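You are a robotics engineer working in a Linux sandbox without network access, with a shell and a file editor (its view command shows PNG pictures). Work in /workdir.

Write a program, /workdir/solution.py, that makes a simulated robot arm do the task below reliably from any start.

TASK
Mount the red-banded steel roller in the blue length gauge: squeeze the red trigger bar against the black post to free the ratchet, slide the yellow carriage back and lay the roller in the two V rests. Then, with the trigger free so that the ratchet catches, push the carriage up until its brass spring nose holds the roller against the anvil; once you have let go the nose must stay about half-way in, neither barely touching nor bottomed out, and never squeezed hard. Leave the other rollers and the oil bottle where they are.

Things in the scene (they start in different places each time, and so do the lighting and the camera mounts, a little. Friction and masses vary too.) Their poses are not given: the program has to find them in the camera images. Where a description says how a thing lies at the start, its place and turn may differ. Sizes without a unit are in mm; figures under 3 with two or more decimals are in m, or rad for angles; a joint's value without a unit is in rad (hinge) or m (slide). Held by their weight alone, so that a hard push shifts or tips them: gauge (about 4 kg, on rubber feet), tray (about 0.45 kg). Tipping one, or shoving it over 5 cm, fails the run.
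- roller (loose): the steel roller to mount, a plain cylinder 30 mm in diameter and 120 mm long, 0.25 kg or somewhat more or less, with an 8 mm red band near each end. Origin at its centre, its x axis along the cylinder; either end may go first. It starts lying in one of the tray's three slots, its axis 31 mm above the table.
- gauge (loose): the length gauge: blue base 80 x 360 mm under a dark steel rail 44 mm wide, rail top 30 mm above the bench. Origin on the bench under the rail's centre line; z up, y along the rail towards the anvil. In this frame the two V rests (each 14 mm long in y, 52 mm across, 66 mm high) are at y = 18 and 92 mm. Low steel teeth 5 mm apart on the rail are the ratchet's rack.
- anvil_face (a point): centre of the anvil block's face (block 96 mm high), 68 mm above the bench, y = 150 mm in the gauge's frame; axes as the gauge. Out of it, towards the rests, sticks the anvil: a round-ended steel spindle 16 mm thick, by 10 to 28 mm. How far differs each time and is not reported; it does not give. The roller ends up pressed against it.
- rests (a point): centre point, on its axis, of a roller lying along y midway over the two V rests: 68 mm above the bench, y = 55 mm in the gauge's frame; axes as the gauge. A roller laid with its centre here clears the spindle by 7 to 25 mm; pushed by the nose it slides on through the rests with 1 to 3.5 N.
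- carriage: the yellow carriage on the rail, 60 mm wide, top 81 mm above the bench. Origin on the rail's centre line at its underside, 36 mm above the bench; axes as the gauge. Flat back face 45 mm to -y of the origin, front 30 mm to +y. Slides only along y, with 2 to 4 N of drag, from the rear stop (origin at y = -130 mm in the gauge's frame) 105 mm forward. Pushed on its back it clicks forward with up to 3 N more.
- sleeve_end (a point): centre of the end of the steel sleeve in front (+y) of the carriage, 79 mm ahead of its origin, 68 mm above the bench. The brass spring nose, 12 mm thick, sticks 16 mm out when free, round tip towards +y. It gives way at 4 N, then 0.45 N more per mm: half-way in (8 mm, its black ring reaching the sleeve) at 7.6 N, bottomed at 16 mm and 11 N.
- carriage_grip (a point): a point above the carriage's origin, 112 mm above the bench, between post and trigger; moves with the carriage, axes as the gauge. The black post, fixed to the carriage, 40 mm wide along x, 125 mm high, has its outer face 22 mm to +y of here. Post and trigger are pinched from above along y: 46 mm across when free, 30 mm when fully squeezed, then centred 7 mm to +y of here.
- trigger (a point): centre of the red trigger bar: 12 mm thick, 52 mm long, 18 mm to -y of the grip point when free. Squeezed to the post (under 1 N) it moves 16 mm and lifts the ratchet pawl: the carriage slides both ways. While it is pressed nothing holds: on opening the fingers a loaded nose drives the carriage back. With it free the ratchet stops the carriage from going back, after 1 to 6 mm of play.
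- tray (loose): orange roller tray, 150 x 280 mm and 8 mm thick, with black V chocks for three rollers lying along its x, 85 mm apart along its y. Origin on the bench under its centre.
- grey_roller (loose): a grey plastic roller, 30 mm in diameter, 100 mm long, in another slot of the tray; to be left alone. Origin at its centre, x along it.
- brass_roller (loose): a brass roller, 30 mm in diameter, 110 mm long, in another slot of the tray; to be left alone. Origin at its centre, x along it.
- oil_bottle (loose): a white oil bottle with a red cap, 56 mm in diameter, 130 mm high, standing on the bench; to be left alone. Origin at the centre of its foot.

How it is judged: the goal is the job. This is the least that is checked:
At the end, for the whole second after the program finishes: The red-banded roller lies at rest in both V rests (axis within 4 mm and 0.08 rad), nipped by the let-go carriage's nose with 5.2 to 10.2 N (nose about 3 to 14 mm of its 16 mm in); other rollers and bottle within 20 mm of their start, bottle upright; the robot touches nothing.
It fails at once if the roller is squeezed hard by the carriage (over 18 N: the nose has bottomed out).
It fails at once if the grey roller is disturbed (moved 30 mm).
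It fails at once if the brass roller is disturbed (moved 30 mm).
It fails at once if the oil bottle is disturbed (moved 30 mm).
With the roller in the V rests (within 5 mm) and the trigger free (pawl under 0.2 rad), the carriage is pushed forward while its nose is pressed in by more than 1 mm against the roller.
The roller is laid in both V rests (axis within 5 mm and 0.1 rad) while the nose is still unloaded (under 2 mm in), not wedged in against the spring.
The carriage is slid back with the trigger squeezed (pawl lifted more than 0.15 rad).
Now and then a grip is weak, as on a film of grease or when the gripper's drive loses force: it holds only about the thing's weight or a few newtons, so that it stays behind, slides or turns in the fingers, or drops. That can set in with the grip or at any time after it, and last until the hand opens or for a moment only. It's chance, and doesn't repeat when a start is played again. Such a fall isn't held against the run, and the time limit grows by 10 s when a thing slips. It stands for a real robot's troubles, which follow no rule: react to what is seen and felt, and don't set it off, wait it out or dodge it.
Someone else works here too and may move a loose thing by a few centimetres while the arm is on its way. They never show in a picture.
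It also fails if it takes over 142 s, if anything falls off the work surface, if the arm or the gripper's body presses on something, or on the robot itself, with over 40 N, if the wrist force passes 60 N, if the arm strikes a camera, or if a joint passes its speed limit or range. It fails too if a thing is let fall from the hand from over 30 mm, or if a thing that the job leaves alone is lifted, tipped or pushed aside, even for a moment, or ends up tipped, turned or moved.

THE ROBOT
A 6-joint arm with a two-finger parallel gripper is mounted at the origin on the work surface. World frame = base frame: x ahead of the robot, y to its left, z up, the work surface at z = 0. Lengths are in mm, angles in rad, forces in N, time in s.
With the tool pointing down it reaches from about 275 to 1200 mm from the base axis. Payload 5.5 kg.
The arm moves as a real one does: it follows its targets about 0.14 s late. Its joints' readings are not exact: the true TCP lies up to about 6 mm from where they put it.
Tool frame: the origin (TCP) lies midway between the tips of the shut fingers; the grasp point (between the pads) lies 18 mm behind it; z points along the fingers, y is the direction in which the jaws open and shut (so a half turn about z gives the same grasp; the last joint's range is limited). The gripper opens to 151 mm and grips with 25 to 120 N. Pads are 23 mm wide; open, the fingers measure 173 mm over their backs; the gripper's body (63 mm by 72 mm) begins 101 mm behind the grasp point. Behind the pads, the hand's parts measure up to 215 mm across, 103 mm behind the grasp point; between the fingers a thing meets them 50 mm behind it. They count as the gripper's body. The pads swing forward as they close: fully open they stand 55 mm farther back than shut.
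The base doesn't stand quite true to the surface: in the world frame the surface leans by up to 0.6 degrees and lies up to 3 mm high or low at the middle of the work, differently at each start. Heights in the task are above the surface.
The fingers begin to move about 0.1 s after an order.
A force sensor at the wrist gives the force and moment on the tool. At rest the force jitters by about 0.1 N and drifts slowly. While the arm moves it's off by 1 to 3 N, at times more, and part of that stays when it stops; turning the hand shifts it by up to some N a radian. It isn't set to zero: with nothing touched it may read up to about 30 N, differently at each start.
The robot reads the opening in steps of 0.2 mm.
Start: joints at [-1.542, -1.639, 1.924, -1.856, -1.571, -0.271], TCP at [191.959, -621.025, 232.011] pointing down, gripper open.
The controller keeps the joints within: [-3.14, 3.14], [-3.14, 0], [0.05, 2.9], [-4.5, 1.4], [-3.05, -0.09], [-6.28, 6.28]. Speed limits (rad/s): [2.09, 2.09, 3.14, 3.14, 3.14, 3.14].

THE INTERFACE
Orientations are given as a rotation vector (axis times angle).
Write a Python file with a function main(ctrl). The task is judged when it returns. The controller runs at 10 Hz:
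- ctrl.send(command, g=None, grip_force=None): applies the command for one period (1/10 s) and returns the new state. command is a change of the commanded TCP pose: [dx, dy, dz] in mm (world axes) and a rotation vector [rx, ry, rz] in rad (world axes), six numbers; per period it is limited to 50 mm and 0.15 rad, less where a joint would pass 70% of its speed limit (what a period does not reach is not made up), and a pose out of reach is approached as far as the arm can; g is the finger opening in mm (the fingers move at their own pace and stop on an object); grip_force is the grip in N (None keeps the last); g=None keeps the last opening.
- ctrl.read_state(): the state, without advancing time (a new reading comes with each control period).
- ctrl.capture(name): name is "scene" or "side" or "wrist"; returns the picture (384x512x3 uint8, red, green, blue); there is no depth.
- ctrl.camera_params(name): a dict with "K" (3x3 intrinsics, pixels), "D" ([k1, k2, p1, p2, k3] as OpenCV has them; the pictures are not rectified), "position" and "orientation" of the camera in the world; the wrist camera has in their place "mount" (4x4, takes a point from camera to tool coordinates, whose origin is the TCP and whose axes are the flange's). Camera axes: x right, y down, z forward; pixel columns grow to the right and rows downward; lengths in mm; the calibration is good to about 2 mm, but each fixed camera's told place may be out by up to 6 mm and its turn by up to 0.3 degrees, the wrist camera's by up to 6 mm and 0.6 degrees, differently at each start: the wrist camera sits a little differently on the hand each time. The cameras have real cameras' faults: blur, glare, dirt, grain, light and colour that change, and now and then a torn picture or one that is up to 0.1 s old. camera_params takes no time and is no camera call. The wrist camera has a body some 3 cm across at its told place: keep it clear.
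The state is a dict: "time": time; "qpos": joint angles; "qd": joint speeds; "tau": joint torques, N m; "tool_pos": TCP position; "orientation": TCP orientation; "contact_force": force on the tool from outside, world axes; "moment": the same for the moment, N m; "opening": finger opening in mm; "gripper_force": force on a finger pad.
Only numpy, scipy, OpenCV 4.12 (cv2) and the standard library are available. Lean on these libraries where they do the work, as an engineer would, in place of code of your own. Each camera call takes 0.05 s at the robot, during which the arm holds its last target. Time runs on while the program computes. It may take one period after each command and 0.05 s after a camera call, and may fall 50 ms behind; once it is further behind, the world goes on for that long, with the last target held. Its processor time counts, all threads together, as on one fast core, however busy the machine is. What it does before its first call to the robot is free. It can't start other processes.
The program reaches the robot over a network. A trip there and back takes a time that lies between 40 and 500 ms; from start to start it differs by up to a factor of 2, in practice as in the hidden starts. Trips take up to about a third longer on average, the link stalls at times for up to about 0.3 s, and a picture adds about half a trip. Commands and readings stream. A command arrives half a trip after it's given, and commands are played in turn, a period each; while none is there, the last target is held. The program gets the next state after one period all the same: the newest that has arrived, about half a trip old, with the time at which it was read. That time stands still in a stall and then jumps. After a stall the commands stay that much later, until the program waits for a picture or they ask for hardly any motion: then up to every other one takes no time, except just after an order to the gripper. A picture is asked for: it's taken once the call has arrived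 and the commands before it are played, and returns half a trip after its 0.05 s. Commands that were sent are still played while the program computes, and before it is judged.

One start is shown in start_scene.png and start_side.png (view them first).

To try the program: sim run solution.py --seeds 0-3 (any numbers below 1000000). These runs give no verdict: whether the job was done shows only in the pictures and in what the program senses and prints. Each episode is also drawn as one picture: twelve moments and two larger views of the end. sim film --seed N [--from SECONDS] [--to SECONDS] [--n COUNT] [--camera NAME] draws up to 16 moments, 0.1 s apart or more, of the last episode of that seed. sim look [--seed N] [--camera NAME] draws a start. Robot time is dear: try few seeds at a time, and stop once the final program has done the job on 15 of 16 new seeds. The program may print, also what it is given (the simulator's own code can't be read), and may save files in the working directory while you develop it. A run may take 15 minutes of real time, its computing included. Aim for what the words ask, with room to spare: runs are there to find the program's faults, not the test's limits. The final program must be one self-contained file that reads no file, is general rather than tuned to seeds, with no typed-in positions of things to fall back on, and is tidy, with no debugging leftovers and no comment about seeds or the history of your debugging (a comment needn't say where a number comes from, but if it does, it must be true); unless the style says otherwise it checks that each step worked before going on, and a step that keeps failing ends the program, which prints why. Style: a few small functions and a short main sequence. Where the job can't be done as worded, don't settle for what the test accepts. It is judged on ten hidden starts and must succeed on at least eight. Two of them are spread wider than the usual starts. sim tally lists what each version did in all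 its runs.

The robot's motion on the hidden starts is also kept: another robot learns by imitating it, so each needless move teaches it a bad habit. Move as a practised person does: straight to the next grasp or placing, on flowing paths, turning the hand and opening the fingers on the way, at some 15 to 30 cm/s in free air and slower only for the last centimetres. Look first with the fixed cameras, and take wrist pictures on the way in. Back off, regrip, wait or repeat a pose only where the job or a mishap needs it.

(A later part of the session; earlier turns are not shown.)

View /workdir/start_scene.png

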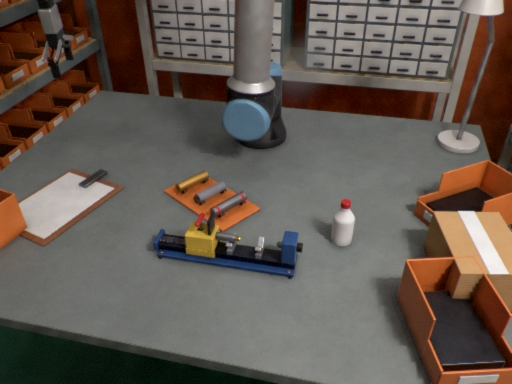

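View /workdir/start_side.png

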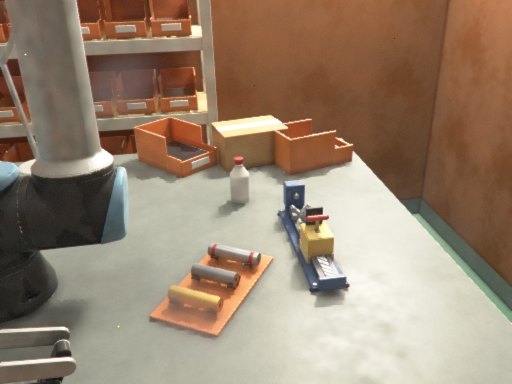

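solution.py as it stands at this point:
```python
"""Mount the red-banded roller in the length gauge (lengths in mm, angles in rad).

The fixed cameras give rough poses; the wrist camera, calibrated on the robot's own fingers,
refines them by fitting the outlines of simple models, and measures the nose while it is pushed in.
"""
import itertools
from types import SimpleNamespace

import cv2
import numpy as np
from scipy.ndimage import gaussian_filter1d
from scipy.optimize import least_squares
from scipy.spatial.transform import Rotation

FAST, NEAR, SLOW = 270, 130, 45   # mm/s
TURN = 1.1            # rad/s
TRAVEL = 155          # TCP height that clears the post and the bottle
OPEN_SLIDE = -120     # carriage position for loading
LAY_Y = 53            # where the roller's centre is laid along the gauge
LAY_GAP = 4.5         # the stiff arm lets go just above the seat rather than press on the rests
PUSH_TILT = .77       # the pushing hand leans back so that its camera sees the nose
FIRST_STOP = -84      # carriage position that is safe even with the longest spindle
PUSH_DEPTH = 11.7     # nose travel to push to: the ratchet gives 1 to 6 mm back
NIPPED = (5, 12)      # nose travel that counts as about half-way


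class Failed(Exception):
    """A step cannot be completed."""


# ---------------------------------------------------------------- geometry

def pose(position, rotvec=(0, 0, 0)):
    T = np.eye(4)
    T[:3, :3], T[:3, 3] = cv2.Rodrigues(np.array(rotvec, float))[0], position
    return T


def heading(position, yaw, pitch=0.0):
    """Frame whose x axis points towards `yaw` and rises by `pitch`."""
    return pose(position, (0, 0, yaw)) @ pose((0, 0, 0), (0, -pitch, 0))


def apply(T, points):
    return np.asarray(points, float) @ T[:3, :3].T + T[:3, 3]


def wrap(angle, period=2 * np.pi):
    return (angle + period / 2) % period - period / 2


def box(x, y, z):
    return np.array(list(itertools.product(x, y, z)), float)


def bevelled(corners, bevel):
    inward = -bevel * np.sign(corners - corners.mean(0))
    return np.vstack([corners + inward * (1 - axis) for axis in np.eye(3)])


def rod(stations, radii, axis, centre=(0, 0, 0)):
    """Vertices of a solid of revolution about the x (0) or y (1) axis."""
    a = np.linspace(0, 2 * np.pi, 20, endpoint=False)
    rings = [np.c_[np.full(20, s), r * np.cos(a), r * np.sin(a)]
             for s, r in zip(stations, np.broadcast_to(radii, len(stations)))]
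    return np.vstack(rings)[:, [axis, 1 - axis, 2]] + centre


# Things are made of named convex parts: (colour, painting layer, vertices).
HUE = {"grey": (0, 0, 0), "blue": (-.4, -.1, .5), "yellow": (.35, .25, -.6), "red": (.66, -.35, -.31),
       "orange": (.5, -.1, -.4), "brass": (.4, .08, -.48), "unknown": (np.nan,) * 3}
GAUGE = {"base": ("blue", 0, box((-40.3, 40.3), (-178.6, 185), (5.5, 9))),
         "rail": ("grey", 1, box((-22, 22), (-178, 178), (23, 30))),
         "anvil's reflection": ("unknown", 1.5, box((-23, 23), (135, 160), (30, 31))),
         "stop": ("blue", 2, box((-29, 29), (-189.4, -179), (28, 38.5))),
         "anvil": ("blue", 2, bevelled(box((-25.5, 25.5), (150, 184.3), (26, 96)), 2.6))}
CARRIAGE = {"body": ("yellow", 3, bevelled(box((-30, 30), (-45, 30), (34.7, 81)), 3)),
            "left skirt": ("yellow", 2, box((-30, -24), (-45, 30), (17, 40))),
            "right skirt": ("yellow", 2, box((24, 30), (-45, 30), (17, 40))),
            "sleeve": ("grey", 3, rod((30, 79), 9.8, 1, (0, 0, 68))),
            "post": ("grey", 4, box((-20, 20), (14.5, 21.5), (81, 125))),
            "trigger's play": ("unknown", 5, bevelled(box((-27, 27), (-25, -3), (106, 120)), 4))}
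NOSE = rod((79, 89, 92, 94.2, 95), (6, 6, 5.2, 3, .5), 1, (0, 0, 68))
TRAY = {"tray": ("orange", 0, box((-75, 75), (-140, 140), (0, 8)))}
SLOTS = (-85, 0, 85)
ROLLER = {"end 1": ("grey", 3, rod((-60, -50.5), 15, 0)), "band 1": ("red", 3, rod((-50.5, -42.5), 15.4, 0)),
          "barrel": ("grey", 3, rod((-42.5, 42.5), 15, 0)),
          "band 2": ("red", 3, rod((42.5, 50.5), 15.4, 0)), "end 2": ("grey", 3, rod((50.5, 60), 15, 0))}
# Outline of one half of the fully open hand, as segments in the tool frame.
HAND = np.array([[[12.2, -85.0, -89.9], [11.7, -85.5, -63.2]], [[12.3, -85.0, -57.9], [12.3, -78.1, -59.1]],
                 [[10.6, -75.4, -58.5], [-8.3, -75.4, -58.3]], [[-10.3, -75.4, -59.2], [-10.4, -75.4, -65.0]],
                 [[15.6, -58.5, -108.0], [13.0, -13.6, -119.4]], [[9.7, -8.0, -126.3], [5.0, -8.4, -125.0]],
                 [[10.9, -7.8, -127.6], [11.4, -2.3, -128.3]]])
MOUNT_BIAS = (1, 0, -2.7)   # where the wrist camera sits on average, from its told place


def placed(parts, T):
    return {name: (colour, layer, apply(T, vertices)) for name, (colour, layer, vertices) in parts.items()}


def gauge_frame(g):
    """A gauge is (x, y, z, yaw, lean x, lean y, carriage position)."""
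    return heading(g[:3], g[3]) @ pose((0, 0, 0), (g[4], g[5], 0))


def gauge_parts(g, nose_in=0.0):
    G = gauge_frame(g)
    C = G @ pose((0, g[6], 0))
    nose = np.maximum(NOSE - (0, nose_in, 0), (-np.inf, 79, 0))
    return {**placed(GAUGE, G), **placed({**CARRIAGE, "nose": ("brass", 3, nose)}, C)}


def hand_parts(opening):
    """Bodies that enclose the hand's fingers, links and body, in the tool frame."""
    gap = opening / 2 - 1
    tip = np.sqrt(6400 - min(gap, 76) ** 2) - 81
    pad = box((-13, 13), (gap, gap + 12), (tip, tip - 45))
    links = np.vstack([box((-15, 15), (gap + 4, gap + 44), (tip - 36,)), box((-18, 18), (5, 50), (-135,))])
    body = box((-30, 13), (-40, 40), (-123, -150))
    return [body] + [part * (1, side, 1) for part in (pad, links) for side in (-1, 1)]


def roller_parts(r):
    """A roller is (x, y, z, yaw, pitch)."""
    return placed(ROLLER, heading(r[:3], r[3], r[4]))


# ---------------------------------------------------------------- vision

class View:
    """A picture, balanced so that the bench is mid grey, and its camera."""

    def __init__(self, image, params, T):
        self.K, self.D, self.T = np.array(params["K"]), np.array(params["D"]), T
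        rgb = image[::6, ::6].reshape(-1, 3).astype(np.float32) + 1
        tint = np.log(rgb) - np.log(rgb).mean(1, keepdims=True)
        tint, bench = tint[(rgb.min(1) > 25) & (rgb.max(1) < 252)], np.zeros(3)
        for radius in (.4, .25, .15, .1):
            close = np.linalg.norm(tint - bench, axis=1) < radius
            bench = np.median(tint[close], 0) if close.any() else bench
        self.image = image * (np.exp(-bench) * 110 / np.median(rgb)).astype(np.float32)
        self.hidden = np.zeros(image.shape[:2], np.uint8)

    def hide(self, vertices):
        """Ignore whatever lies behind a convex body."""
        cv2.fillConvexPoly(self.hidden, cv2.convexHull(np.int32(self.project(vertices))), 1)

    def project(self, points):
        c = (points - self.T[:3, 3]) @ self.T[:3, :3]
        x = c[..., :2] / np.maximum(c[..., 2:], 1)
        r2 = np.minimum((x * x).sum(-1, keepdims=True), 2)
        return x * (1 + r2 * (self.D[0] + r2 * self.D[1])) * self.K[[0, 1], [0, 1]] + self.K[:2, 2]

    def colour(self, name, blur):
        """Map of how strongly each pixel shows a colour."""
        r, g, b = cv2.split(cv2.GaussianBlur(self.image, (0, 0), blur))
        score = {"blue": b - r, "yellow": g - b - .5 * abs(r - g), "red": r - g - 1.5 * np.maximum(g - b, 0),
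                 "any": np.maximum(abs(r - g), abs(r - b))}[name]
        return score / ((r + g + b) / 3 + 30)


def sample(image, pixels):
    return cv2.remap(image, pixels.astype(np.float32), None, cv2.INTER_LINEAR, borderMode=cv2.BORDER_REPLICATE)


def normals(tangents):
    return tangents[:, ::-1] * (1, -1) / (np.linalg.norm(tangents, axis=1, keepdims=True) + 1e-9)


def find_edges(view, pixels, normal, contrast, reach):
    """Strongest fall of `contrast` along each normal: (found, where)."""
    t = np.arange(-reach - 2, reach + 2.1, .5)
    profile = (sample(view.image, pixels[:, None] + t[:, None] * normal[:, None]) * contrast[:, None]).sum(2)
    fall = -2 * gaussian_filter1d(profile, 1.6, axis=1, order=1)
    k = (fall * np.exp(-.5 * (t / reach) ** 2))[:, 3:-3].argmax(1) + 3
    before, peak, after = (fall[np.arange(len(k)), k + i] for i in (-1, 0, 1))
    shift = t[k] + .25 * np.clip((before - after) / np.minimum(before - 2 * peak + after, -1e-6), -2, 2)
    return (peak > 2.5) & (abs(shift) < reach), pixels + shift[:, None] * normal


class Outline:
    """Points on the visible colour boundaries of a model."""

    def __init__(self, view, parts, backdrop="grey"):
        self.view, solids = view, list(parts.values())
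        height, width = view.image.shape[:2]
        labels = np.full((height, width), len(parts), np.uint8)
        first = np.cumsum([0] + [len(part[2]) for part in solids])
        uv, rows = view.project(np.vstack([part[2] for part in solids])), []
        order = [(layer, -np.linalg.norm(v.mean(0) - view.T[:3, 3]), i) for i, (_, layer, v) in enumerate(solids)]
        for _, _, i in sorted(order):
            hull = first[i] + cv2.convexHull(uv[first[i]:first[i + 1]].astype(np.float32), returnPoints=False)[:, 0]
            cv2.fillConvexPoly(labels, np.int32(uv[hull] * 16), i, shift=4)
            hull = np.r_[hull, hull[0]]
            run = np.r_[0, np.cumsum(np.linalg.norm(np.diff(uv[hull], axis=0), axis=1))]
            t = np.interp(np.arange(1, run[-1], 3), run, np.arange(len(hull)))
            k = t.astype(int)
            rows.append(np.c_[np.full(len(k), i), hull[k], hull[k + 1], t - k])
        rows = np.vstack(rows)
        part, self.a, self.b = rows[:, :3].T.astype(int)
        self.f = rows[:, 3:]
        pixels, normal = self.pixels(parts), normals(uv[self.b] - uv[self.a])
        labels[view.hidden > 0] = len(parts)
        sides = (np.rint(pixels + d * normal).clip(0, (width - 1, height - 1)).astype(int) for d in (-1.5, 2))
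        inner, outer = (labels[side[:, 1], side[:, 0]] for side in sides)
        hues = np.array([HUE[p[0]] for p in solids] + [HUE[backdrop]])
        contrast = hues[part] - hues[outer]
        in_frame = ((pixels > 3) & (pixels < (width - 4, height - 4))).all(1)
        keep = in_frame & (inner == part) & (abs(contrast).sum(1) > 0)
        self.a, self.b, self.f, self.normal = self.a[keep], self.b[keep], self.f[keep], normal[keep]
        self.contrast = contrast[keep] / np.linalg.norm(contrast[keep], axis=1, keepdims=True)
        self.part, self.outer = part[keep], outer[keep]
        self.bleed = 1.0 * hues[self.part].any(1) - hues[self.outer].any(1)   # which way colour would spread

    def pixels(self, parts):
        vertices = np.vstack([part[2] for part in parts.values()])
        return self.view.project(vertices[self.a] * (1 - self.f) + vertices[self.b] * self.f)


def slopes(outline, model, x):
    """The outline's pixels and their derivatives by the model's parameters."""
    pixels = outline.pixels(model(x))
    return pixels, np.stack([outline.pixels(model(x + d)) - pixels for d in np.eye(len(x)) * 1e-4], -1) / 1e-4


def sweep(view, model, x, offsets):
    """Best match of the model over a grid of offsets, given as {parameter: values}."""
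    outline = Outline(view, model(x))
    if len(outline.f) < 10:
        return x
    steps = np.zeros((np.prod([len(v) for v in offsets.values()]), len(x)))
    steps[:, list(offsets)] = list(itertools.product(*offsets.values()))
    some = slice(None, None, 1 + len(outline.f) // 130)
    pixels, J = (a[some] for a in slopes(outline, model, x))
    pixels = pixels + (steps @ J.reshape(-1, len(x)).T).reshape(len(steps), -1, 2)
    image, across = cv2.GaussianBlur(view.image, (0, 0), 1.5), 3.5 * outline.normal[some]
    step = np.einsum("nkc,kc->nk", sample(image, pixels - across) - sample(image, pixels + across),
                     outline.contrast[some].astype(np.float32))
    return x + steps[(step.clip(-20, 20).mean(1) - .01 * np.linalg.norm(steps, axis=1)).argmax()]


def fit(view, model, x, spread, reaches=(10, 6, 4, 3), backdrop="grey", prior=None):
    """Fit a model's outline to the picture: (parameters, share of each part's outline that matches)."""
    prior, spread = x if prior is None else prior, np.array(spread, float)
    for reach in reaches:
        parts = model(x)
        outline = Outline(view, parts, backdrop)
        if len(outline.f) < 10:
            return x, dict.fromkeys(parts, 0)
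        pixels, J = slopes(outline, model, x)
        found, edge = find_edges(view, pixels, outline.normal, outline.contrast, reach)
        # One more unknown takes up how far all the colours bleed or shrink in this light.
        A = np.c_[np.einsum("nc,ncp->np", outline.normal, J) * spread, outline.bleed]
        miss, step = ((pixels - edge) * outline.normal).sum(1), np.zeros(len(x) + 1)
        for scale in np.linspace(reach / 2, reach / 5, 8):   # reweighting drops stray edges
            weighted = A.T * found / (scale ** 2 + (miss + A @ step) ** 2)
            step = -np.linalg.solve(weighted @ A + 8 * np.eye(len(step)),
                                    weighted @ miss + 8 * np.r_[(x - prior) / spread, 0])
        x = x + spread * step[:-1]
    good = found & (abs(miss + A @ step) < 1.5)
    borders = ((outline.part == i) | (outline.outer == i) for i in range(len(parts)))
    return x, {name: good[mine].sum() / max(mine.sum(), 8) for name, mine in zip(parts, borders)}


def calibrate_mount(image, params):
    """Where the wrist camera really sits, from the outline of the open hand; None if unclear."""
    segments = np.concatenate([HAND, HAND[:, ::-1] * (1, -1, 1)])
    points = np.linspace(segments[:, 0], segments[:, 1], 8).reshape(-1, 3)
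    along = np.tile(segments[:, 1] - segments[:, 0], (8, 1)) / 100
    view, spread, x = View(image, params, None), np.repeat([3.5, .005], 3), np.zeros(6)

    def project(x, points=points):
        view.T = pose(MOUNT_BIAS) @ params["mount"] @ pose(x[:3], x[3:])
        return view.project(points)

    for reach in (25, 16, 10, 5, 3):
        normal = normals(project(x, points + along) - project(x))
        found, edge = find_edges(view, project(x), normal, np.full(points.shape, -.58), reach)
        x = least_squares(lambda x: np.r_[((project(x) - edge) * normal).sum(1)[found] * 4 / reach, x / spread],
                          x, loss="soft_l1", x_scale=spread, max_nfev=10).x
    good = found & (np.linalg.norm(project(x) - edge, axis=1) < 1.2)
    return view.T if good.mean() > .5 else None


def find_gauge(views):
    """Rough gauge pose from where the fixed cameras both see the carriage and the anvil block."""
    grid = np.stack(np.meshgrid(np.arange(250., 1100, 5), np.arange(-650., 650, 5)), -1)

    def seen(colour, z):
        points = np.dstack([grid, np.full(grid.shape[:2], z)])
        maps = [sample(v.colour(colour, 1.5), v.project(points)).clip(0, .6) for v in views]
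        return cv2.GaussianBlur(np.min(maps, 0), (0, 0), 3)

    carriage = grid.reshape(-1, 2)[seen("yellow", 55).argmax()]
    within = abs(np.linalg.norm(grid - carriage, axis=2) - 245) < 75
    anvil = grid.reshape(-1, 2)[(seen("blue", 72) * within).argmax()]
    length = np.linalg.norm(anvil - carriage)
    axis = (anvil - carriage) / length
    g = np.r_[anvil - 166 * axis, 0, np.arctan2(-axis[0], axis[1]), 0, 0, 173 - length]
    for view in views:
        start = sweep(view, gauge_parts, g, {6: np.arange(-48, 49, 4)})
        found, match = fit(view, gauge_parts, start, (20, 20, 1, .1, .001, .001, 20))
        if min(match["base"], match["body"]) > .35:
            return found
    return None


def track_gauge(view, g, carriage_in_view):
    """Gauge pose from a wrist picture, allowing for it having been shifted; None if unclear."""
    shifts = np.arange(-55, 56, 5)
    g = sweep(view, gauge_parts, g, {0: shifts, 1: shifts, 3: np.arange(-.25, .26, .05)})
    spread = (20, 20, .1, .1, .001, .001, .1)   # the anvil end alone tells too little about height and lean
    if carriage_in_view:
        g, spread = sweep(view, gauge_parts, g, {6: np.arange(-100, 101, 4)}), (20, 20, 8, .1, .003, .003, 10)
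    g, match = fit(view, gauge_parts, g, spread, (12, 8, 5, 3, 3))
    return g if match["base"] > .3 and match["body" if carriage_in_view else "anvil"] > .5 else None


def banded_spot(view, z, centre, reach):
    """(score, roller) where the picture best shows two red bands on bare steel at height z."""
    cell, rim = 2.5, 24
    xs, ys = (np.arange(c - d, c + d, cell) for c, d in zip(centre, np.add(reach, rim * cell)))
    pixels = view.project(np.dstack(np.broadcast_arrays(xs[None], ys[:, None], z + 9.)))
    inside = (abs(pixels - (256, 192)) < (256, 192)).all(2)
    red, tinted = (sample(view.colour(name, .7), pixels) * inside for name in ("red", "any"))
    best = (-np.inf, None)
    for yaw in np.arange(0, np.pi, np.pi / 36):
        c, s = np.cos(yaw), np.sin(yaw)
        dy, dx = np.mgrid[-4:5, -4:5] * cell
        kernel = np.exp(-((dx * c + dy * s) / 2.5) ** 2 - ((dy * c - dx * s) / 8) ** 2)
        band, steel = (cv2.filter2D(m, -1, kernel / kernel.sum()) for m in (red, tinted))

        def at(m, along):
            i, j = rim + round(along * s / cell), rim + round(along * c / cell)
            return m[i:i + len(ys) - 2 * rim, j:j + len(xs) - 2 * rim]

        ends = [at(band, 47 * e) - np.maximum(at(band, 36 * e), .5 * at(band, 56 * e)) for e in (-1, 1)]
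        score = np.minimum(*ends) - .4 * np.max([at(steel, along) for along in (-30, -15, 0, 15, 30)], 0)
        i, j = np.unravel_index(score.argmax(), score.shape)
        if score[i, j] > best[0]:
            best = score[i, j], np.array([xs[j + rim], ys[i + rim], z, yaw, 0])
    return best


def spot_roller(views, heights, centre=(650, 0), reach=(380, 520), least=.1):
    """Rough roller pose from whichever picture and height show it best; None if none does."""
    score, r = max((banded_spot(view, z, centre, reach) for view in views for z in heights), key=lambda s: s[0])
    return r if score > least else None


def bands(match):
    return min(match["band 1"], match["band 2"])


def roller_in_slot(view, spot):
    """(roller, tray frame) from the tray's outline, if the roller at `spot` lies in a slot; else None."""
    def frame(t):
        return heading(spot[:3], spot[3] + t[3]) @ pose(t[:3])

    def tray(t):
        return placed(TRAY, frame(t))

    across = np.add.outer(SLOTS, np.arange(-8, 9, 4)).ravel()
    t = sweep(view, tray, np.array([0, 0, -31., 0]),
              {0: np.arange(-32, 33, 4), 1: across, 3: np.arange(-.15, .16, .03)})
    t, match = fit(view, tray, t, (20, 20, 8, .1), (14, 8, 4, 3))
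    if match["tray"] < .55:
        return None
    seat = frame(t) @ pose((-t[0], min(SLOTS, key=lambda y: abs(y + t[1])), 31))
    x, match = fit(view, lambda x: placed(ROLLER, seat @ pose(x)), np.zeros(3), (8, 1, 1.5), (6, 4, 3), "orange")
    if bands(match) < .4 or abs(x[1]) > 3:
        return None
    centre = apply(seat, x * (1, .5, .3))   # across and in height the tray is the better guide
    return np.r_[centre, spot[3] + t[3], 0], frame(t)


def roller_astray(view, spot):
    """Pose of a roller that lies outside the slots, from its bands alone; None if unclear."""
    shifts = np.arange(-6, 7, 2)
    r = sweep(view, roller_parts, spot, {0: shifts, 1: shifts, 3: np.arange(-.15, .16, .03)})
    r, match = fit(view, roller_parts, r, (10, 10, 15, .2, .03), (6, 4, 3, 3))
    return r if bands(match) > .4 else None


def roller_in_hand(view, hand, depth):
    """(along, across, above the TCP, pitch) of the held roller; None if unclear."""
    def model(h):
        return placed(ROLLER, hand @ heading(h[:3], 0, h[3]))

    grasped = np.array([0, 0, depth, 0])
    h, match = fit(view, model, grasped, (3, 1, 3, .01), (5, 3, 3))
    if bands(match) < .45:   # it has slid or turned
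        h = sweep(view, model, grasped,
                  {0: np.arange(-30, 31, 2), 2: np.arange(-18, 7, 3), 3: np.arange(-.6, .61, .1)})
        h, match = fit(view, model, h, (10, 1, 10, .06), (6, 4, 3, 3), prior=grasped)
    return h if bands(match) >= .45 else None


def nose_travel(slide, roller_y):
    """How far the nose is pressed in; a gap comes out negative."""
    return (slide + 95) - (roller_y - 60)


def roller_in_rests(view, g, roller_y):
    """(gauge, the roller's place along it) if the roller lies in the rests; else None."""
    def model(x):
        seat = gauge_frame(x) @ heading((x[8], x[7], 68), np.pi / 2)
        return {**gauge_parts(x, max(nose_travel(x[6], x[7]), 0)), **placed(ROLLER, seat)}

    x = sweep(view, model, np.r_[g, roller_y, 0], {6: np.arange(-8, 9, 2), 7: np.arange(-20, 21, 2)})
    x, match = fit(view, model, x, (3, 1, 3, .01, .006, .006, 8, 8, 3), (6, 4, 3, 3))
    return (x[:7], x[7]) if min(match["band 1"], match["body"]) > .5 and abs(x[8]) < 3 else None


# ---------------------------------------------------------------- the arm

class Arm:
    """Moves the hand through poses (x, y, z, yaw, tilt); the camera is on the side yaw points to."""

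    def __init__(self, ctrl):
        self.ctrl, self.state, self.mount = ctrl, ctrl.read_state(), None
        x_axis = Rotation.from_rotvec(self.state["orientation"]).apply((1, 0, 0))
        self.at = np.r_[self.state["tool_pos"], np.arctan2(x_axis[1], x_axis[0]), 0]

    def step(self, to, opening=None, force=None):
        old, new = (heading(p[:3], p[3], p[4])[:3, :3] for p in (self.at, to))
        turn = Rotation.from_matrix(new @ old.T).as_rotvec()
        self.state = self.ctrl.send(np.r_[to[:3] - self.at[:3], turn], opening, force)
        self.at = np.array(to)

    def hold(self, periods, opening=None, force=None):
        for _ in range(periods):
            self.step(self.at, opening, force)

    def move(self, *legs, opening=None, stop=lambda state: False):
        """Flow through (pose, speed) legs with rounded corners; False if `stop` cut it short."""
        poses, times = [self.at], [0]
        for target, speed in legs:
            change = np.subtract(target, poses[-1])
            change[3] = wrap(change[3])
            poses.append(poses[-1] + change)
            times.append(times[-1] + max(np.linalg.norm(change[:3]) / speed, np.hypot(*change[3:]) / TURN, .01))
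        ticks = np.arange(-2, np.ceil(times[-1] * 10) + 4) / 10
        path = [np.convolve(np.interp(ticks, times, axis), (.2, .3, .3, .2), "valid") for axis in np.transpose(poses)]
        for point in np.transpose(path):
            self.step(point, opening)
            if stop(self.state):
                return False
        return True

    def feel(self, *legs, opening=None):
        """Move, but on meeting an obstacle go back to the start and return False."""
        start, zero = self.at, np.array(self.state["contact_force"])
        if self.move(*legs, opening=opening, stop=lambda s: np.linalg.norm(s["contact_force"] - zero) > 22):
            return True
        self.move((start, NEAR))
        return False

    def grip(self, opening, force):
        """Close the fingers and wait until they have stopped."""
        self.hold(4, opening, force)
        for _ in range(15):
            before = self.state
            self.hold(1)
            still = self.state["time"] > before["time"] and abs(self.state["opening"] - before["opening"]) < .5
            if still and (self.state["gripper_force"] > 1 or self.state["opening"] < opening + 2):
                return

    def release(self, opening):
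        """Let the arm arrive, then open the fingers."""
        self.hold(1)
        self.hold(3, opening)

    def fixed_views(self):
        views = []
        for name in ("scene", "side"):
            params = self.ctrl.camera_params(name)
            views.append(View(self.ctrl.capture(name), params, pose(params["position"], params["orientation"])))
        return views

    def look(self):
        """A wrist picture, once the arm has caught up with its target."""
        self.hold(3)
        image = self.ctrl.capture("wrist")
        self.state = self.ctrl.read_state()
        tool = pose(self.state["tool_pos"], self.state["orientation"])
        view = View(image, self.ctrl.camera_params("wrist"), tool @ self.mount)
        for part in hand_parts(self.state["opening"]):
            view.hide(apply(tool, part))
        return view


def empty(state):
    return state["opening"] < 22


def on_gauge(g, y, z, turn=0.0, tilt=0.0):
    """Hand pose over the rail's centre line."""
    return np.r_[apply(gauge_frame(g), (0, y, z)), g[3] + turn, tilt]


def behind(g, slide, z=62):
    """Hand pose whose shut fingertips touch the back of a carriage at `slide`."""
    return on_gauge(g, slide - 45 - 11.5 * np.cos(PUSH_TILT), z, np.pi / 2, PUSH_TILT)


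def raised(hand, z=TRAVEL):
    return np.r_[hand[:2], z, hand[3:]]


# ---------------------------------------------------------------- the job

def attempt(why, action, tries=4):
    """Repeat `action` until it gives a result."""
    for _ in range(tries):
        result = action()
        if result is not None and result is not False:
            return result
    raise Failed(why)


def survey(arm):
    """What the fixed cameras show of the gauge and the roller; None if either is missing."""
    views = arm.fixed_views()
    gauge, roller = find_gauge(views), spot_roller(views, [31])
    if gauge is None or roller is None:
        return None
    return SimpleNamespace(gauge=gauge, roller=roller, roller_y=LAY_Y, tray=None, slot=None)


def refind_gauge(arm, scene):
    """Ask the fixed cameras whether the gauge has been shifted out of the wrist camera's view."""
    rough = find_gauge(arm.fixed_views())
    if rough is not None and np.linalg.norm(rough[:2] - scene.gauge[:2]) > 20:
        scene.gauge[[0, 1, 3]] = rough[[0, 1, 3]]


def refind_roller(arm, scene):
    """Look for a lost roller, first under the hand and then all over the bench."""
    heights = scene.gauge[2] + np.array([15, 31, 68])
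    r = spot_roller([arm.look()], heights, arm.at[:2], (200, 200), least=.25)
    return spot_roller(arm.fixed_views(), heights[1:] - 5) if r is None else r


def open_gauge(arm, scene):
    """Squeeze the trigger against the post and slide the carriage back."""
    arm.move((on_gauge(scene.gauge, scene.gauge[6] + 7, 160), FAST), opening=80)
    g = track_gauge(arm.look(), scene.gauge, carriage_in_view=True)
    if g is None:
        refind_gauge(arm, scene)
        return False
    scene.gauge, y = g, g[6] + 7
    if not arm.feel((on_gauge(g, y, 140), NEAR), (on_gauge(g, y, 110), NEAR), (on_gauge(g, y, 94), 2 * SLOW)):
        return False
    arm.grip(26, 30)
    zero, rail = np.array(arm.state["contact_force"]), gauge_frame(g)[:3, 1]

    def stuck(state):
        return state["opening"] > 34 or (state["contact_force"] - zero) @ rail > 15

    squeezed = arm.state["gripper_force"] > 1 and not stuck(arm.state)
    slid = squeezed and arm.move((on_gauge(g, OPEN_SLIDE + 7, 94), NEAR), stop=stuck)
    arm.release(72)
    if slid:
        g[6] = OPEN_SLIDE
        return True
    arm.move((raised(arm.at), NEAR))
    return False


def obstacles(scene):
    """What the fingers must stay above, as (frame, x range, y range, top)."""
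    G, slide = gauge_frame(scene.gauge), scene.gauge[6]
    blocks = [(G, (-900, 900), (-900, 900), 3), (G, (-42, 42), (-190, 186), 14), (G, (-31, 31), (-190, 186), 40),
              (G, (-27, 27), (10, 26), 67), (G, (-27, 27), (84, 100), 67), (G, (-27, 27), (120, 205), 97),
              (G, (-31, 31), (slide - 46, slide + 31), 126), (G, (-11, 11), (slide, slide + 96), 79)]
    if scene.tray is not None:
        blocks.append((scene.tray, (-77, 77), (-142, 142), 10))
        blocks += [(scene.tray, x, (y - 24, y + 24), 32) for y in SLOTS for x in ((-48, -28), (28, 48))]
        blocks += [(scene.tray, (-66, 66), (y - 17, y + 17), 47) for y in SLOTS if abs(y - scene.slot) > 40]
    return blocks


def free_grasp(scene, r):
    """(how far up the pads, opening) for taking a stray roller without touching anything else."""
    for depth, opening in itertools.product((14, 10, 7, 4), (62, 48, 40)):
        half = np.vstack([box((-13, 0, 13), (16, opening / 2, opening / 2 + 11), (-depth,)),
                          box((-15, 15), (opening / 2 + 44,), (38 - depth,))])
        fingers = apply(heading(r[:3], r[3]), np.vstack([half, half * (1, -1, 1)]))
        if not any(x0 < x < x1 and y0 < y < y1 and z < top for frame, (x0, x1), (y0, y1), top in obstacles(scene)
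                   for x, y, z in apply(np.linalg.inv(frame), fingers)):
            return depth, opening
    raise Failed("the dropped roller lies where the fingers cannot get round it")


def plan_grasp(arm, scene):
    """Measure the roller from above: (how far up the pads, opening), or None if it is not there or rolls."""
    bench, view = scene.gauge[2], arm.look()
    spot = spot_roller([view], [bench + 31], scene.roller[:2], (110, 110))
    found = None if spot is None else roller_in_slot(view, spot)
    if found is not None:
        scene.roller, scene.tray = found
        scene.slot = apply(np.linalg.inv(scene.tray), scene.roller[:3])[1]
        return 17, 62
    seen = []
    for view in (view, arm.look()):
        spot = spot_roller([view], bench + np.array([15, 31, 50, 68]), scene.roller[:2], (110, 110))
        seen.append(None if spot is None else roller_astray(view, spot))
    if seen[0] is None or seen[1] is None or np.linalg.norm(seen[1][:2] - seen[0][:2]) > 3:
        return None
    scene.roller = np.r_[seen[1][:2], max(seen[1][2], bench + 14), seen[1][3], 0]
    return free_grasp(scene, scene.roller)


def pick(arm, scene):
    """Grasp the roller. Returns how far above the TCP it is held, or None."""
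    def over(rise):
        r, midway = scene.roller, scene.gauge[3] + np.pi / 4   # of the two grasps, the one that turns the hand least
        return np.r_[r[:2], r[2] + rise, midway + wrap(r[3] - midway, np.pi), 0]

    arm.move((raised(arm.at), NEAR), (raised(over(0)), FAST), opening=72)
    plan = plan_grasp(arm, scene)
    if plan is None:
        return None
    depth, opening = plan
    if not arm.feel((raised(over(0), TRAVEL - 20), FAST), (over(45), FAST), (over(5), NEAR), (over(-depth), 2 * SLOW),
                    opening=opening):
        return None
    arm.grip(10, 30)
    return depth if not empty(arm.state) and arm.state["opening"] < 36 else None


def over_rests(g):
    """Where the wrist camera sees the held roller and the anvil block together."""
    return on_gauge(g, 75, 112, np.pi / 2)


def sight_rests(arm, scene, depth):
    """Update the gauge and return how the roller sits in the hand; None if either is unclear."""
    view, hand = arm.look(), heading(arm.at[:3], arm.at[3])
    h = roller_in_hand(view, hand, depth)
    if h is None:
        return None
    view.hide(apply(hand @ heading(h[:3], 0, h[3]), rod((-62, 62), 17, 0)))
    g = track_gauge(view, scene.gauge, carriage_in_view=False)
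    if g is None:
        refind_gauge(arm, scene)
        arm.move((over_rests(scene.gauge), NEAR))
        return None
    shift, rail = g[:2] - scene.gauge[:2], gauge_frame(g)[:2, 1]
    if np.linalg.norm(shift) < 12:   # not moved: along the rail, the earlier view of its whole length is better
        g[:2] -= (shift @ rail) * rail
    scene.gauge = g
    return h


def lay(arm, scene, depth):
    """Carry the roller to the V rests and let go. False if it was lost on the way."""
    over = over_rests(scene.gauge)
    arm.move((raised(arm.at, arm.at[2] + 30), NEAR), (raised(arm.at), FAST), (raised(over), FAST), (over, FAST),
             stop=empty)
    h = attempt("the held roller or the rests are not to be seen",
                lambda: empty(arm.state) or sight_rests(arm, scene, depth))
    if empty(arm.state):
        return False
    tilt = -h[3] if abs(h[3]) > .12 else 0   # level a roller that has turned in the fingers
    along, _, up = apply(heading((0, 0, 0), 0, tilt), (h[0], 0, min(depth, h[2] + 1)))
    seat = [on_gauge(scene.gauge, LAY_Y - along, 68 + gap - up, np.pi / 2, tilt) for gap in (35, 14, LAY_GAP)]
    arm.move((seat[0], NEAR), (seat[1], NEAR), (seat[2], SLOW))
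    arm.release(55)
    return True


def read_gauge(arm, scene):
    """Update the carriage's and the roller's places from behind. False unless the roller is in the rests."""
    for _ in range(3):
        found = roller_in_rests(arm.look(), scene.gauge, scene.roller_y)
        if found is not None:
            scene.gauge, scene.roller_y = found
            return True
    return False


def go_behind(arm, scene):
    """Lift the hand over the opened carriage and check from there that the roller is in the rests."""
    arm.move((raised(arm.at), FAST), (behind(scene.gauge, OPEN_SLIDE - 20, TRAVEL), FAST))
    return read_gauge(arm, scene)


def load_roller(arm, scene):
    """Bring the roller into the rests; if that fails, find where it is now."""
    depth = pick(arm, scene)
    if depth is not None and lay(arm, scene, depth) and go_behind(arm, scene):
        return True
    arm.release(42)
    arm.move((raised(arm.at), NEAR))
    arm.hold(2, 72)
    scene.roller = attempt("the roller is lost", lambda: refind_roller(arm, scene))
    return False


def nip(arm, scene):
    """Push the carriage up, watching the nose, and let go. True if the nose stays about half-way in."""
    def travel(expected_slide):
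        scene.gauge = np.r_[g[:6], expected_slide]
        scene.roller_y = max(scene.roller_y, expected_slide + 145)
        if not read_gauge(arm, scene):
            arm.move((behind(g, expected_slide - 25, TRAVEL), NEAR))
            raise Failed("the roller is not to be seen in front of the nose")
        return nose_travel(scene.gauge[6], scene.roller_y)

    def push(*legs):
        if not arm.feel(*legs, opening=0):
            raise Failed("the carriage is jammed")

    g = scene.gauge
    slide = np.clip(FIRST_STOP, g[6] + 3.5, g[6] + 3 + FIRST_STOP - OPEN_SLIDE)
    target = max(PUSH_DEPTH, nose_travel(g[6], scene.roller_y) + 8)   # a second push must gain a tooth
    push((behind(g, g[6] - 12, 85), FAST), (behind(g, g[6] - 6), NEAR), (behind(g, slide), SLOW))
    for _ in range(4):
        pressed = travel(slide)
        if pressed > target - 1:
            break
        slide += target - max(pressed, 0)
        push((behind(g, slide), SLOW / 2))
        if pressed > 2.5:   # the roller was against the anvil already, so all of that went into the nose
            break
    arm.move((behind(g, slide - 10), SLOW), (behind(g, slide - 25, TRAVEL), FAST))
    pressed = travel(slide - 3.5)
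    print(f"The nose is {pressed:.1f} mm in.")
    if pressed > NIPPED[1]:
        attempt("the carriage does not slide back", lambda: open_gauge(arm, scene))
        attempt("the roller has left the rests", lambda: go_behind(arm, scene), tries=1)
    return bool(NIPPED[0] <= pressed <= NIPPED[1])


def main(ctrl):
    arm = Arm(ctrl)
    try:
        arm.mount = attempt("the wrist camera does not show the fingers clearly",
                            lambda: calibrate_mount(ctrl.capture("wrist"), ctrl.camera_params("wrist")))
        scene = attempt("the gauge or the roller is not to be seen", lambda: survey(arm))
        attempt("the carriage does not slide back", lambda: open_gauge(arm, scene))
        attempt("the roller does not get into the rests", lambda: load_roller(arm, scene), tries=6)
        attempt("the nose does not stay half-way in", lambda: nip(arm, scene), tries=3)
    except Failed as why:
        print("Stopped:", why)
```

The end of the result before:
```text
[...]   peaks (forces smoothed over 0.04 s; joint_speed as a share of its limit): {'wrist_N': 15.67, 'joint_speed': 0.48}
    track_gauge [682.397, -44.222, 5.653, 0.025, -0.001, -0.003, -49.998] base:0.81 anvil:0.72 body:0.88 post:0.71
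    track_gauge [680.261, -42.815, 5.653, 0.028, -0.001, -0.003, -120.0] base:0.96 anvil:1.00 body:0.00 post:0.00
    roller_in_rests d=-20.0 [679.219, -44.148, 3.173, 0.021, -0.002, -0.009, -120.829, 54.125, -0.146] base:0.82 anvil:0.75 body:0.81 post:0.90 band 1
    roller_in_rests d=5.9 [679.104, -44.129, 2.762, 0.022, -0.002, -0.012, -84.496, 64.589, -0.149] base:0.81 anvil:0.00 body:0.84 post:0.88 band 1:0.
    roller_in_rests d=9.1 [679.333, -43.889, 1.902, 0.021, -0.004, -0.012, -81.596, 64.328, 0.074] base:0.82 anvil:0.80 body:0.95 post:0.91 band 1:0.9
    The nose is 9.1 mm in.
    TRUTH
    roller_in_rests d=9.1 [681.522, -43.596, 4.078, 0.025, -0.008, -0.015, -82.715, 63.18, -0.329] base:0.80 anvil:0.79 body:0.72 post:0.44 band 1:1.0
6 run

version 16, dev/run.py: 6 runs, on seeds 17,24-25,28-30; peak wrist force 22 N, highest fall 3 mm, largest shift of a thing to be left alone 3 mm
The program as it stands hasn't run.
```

```bash
cd /workdir; python3 - <<'E'
s=open('solution.py').read()
s=s.replace('''    for _ in range(4):
        pressed = travel(slide)
''','''    zero = 0
    for _ in range(4):
        pressed = travel(slide)
        zero = min(zero, pressed)   # the nose is touching the roller, so any gap is an error of the reading
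        pressed -= zero
''').replace("slide += target - max(pressed, 0)","slide += target - pressed")
open('solution.py','w').write(s)
import pickle,numpy as np
np.set_printoptions(precision=1,suppress=True)
for sd in (17,24,25,28,29,30):
    log,_=pickle.load(open(f'data/run{sd}.pkl','rb')); F=np.array([l[2]['contact_force'] for l in log]); o=np.array([l[2]['opening'] for l in log]); P=np.array([l[2]['tool_pos'] for l in log])
    d=F-np.median(F,0); n=np.linalg.norm(d,axis=1)
    for nm,m in (('pinch',(P[:,2]>85)&(P[:,2]<110)&(o<27)&(o>20)),('grasp',P[:,2]<35),('lay',(P[:,2]>45)&(P[:,2]<75)&(o>20))):
        i=np.argmax(n*m); print(sd,nm,d[i],end=' | ')
    print()
E
ls -t pics | head -3
```

```bash
cd /workdir; cp pics/$(ls -t pics | grep '_29.png' | head -1) dev/a.png
```

View /workdir/dev/a.png

```text
17 pinch [-2.7  5.8  6.7] | 17 grasp [-1.1  2.4  5.7] | 17 lay [-7.4  0.1  9.2] | 
24 pinch [-3.7  5.5  8.5] | 24 grasp [-1.8  0.5 11.7] | 24 lay [ 0.5 -0.3 -3.6] | 
25 pinch [-5.1  4.5 10.8] | 25 grasp [-2.5  0.4  6.6] | 25 lay [ 1.1  0.2 -3.3] | 
28 pinch [-1.   6.5  6.9] | 28 grasp [-2.1 -0.8  6.8] | 28 lay [ 0.7  1.  -3.7] | 
29 pinch [-8.3  6.2 19.5] | 29 grasp [-3.6 -9.3  5.7] | 29 lay [-0.6 -3.1 -3. ] | 
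30 pinch [-6.3  5.1 13.6] | 30 grasp [-1.9 -0.   5. ] | 30 lay [ 1.3 -0.5 -3.1] | 
film_59_30.png
film_59_29.png
film_59_28.png
```

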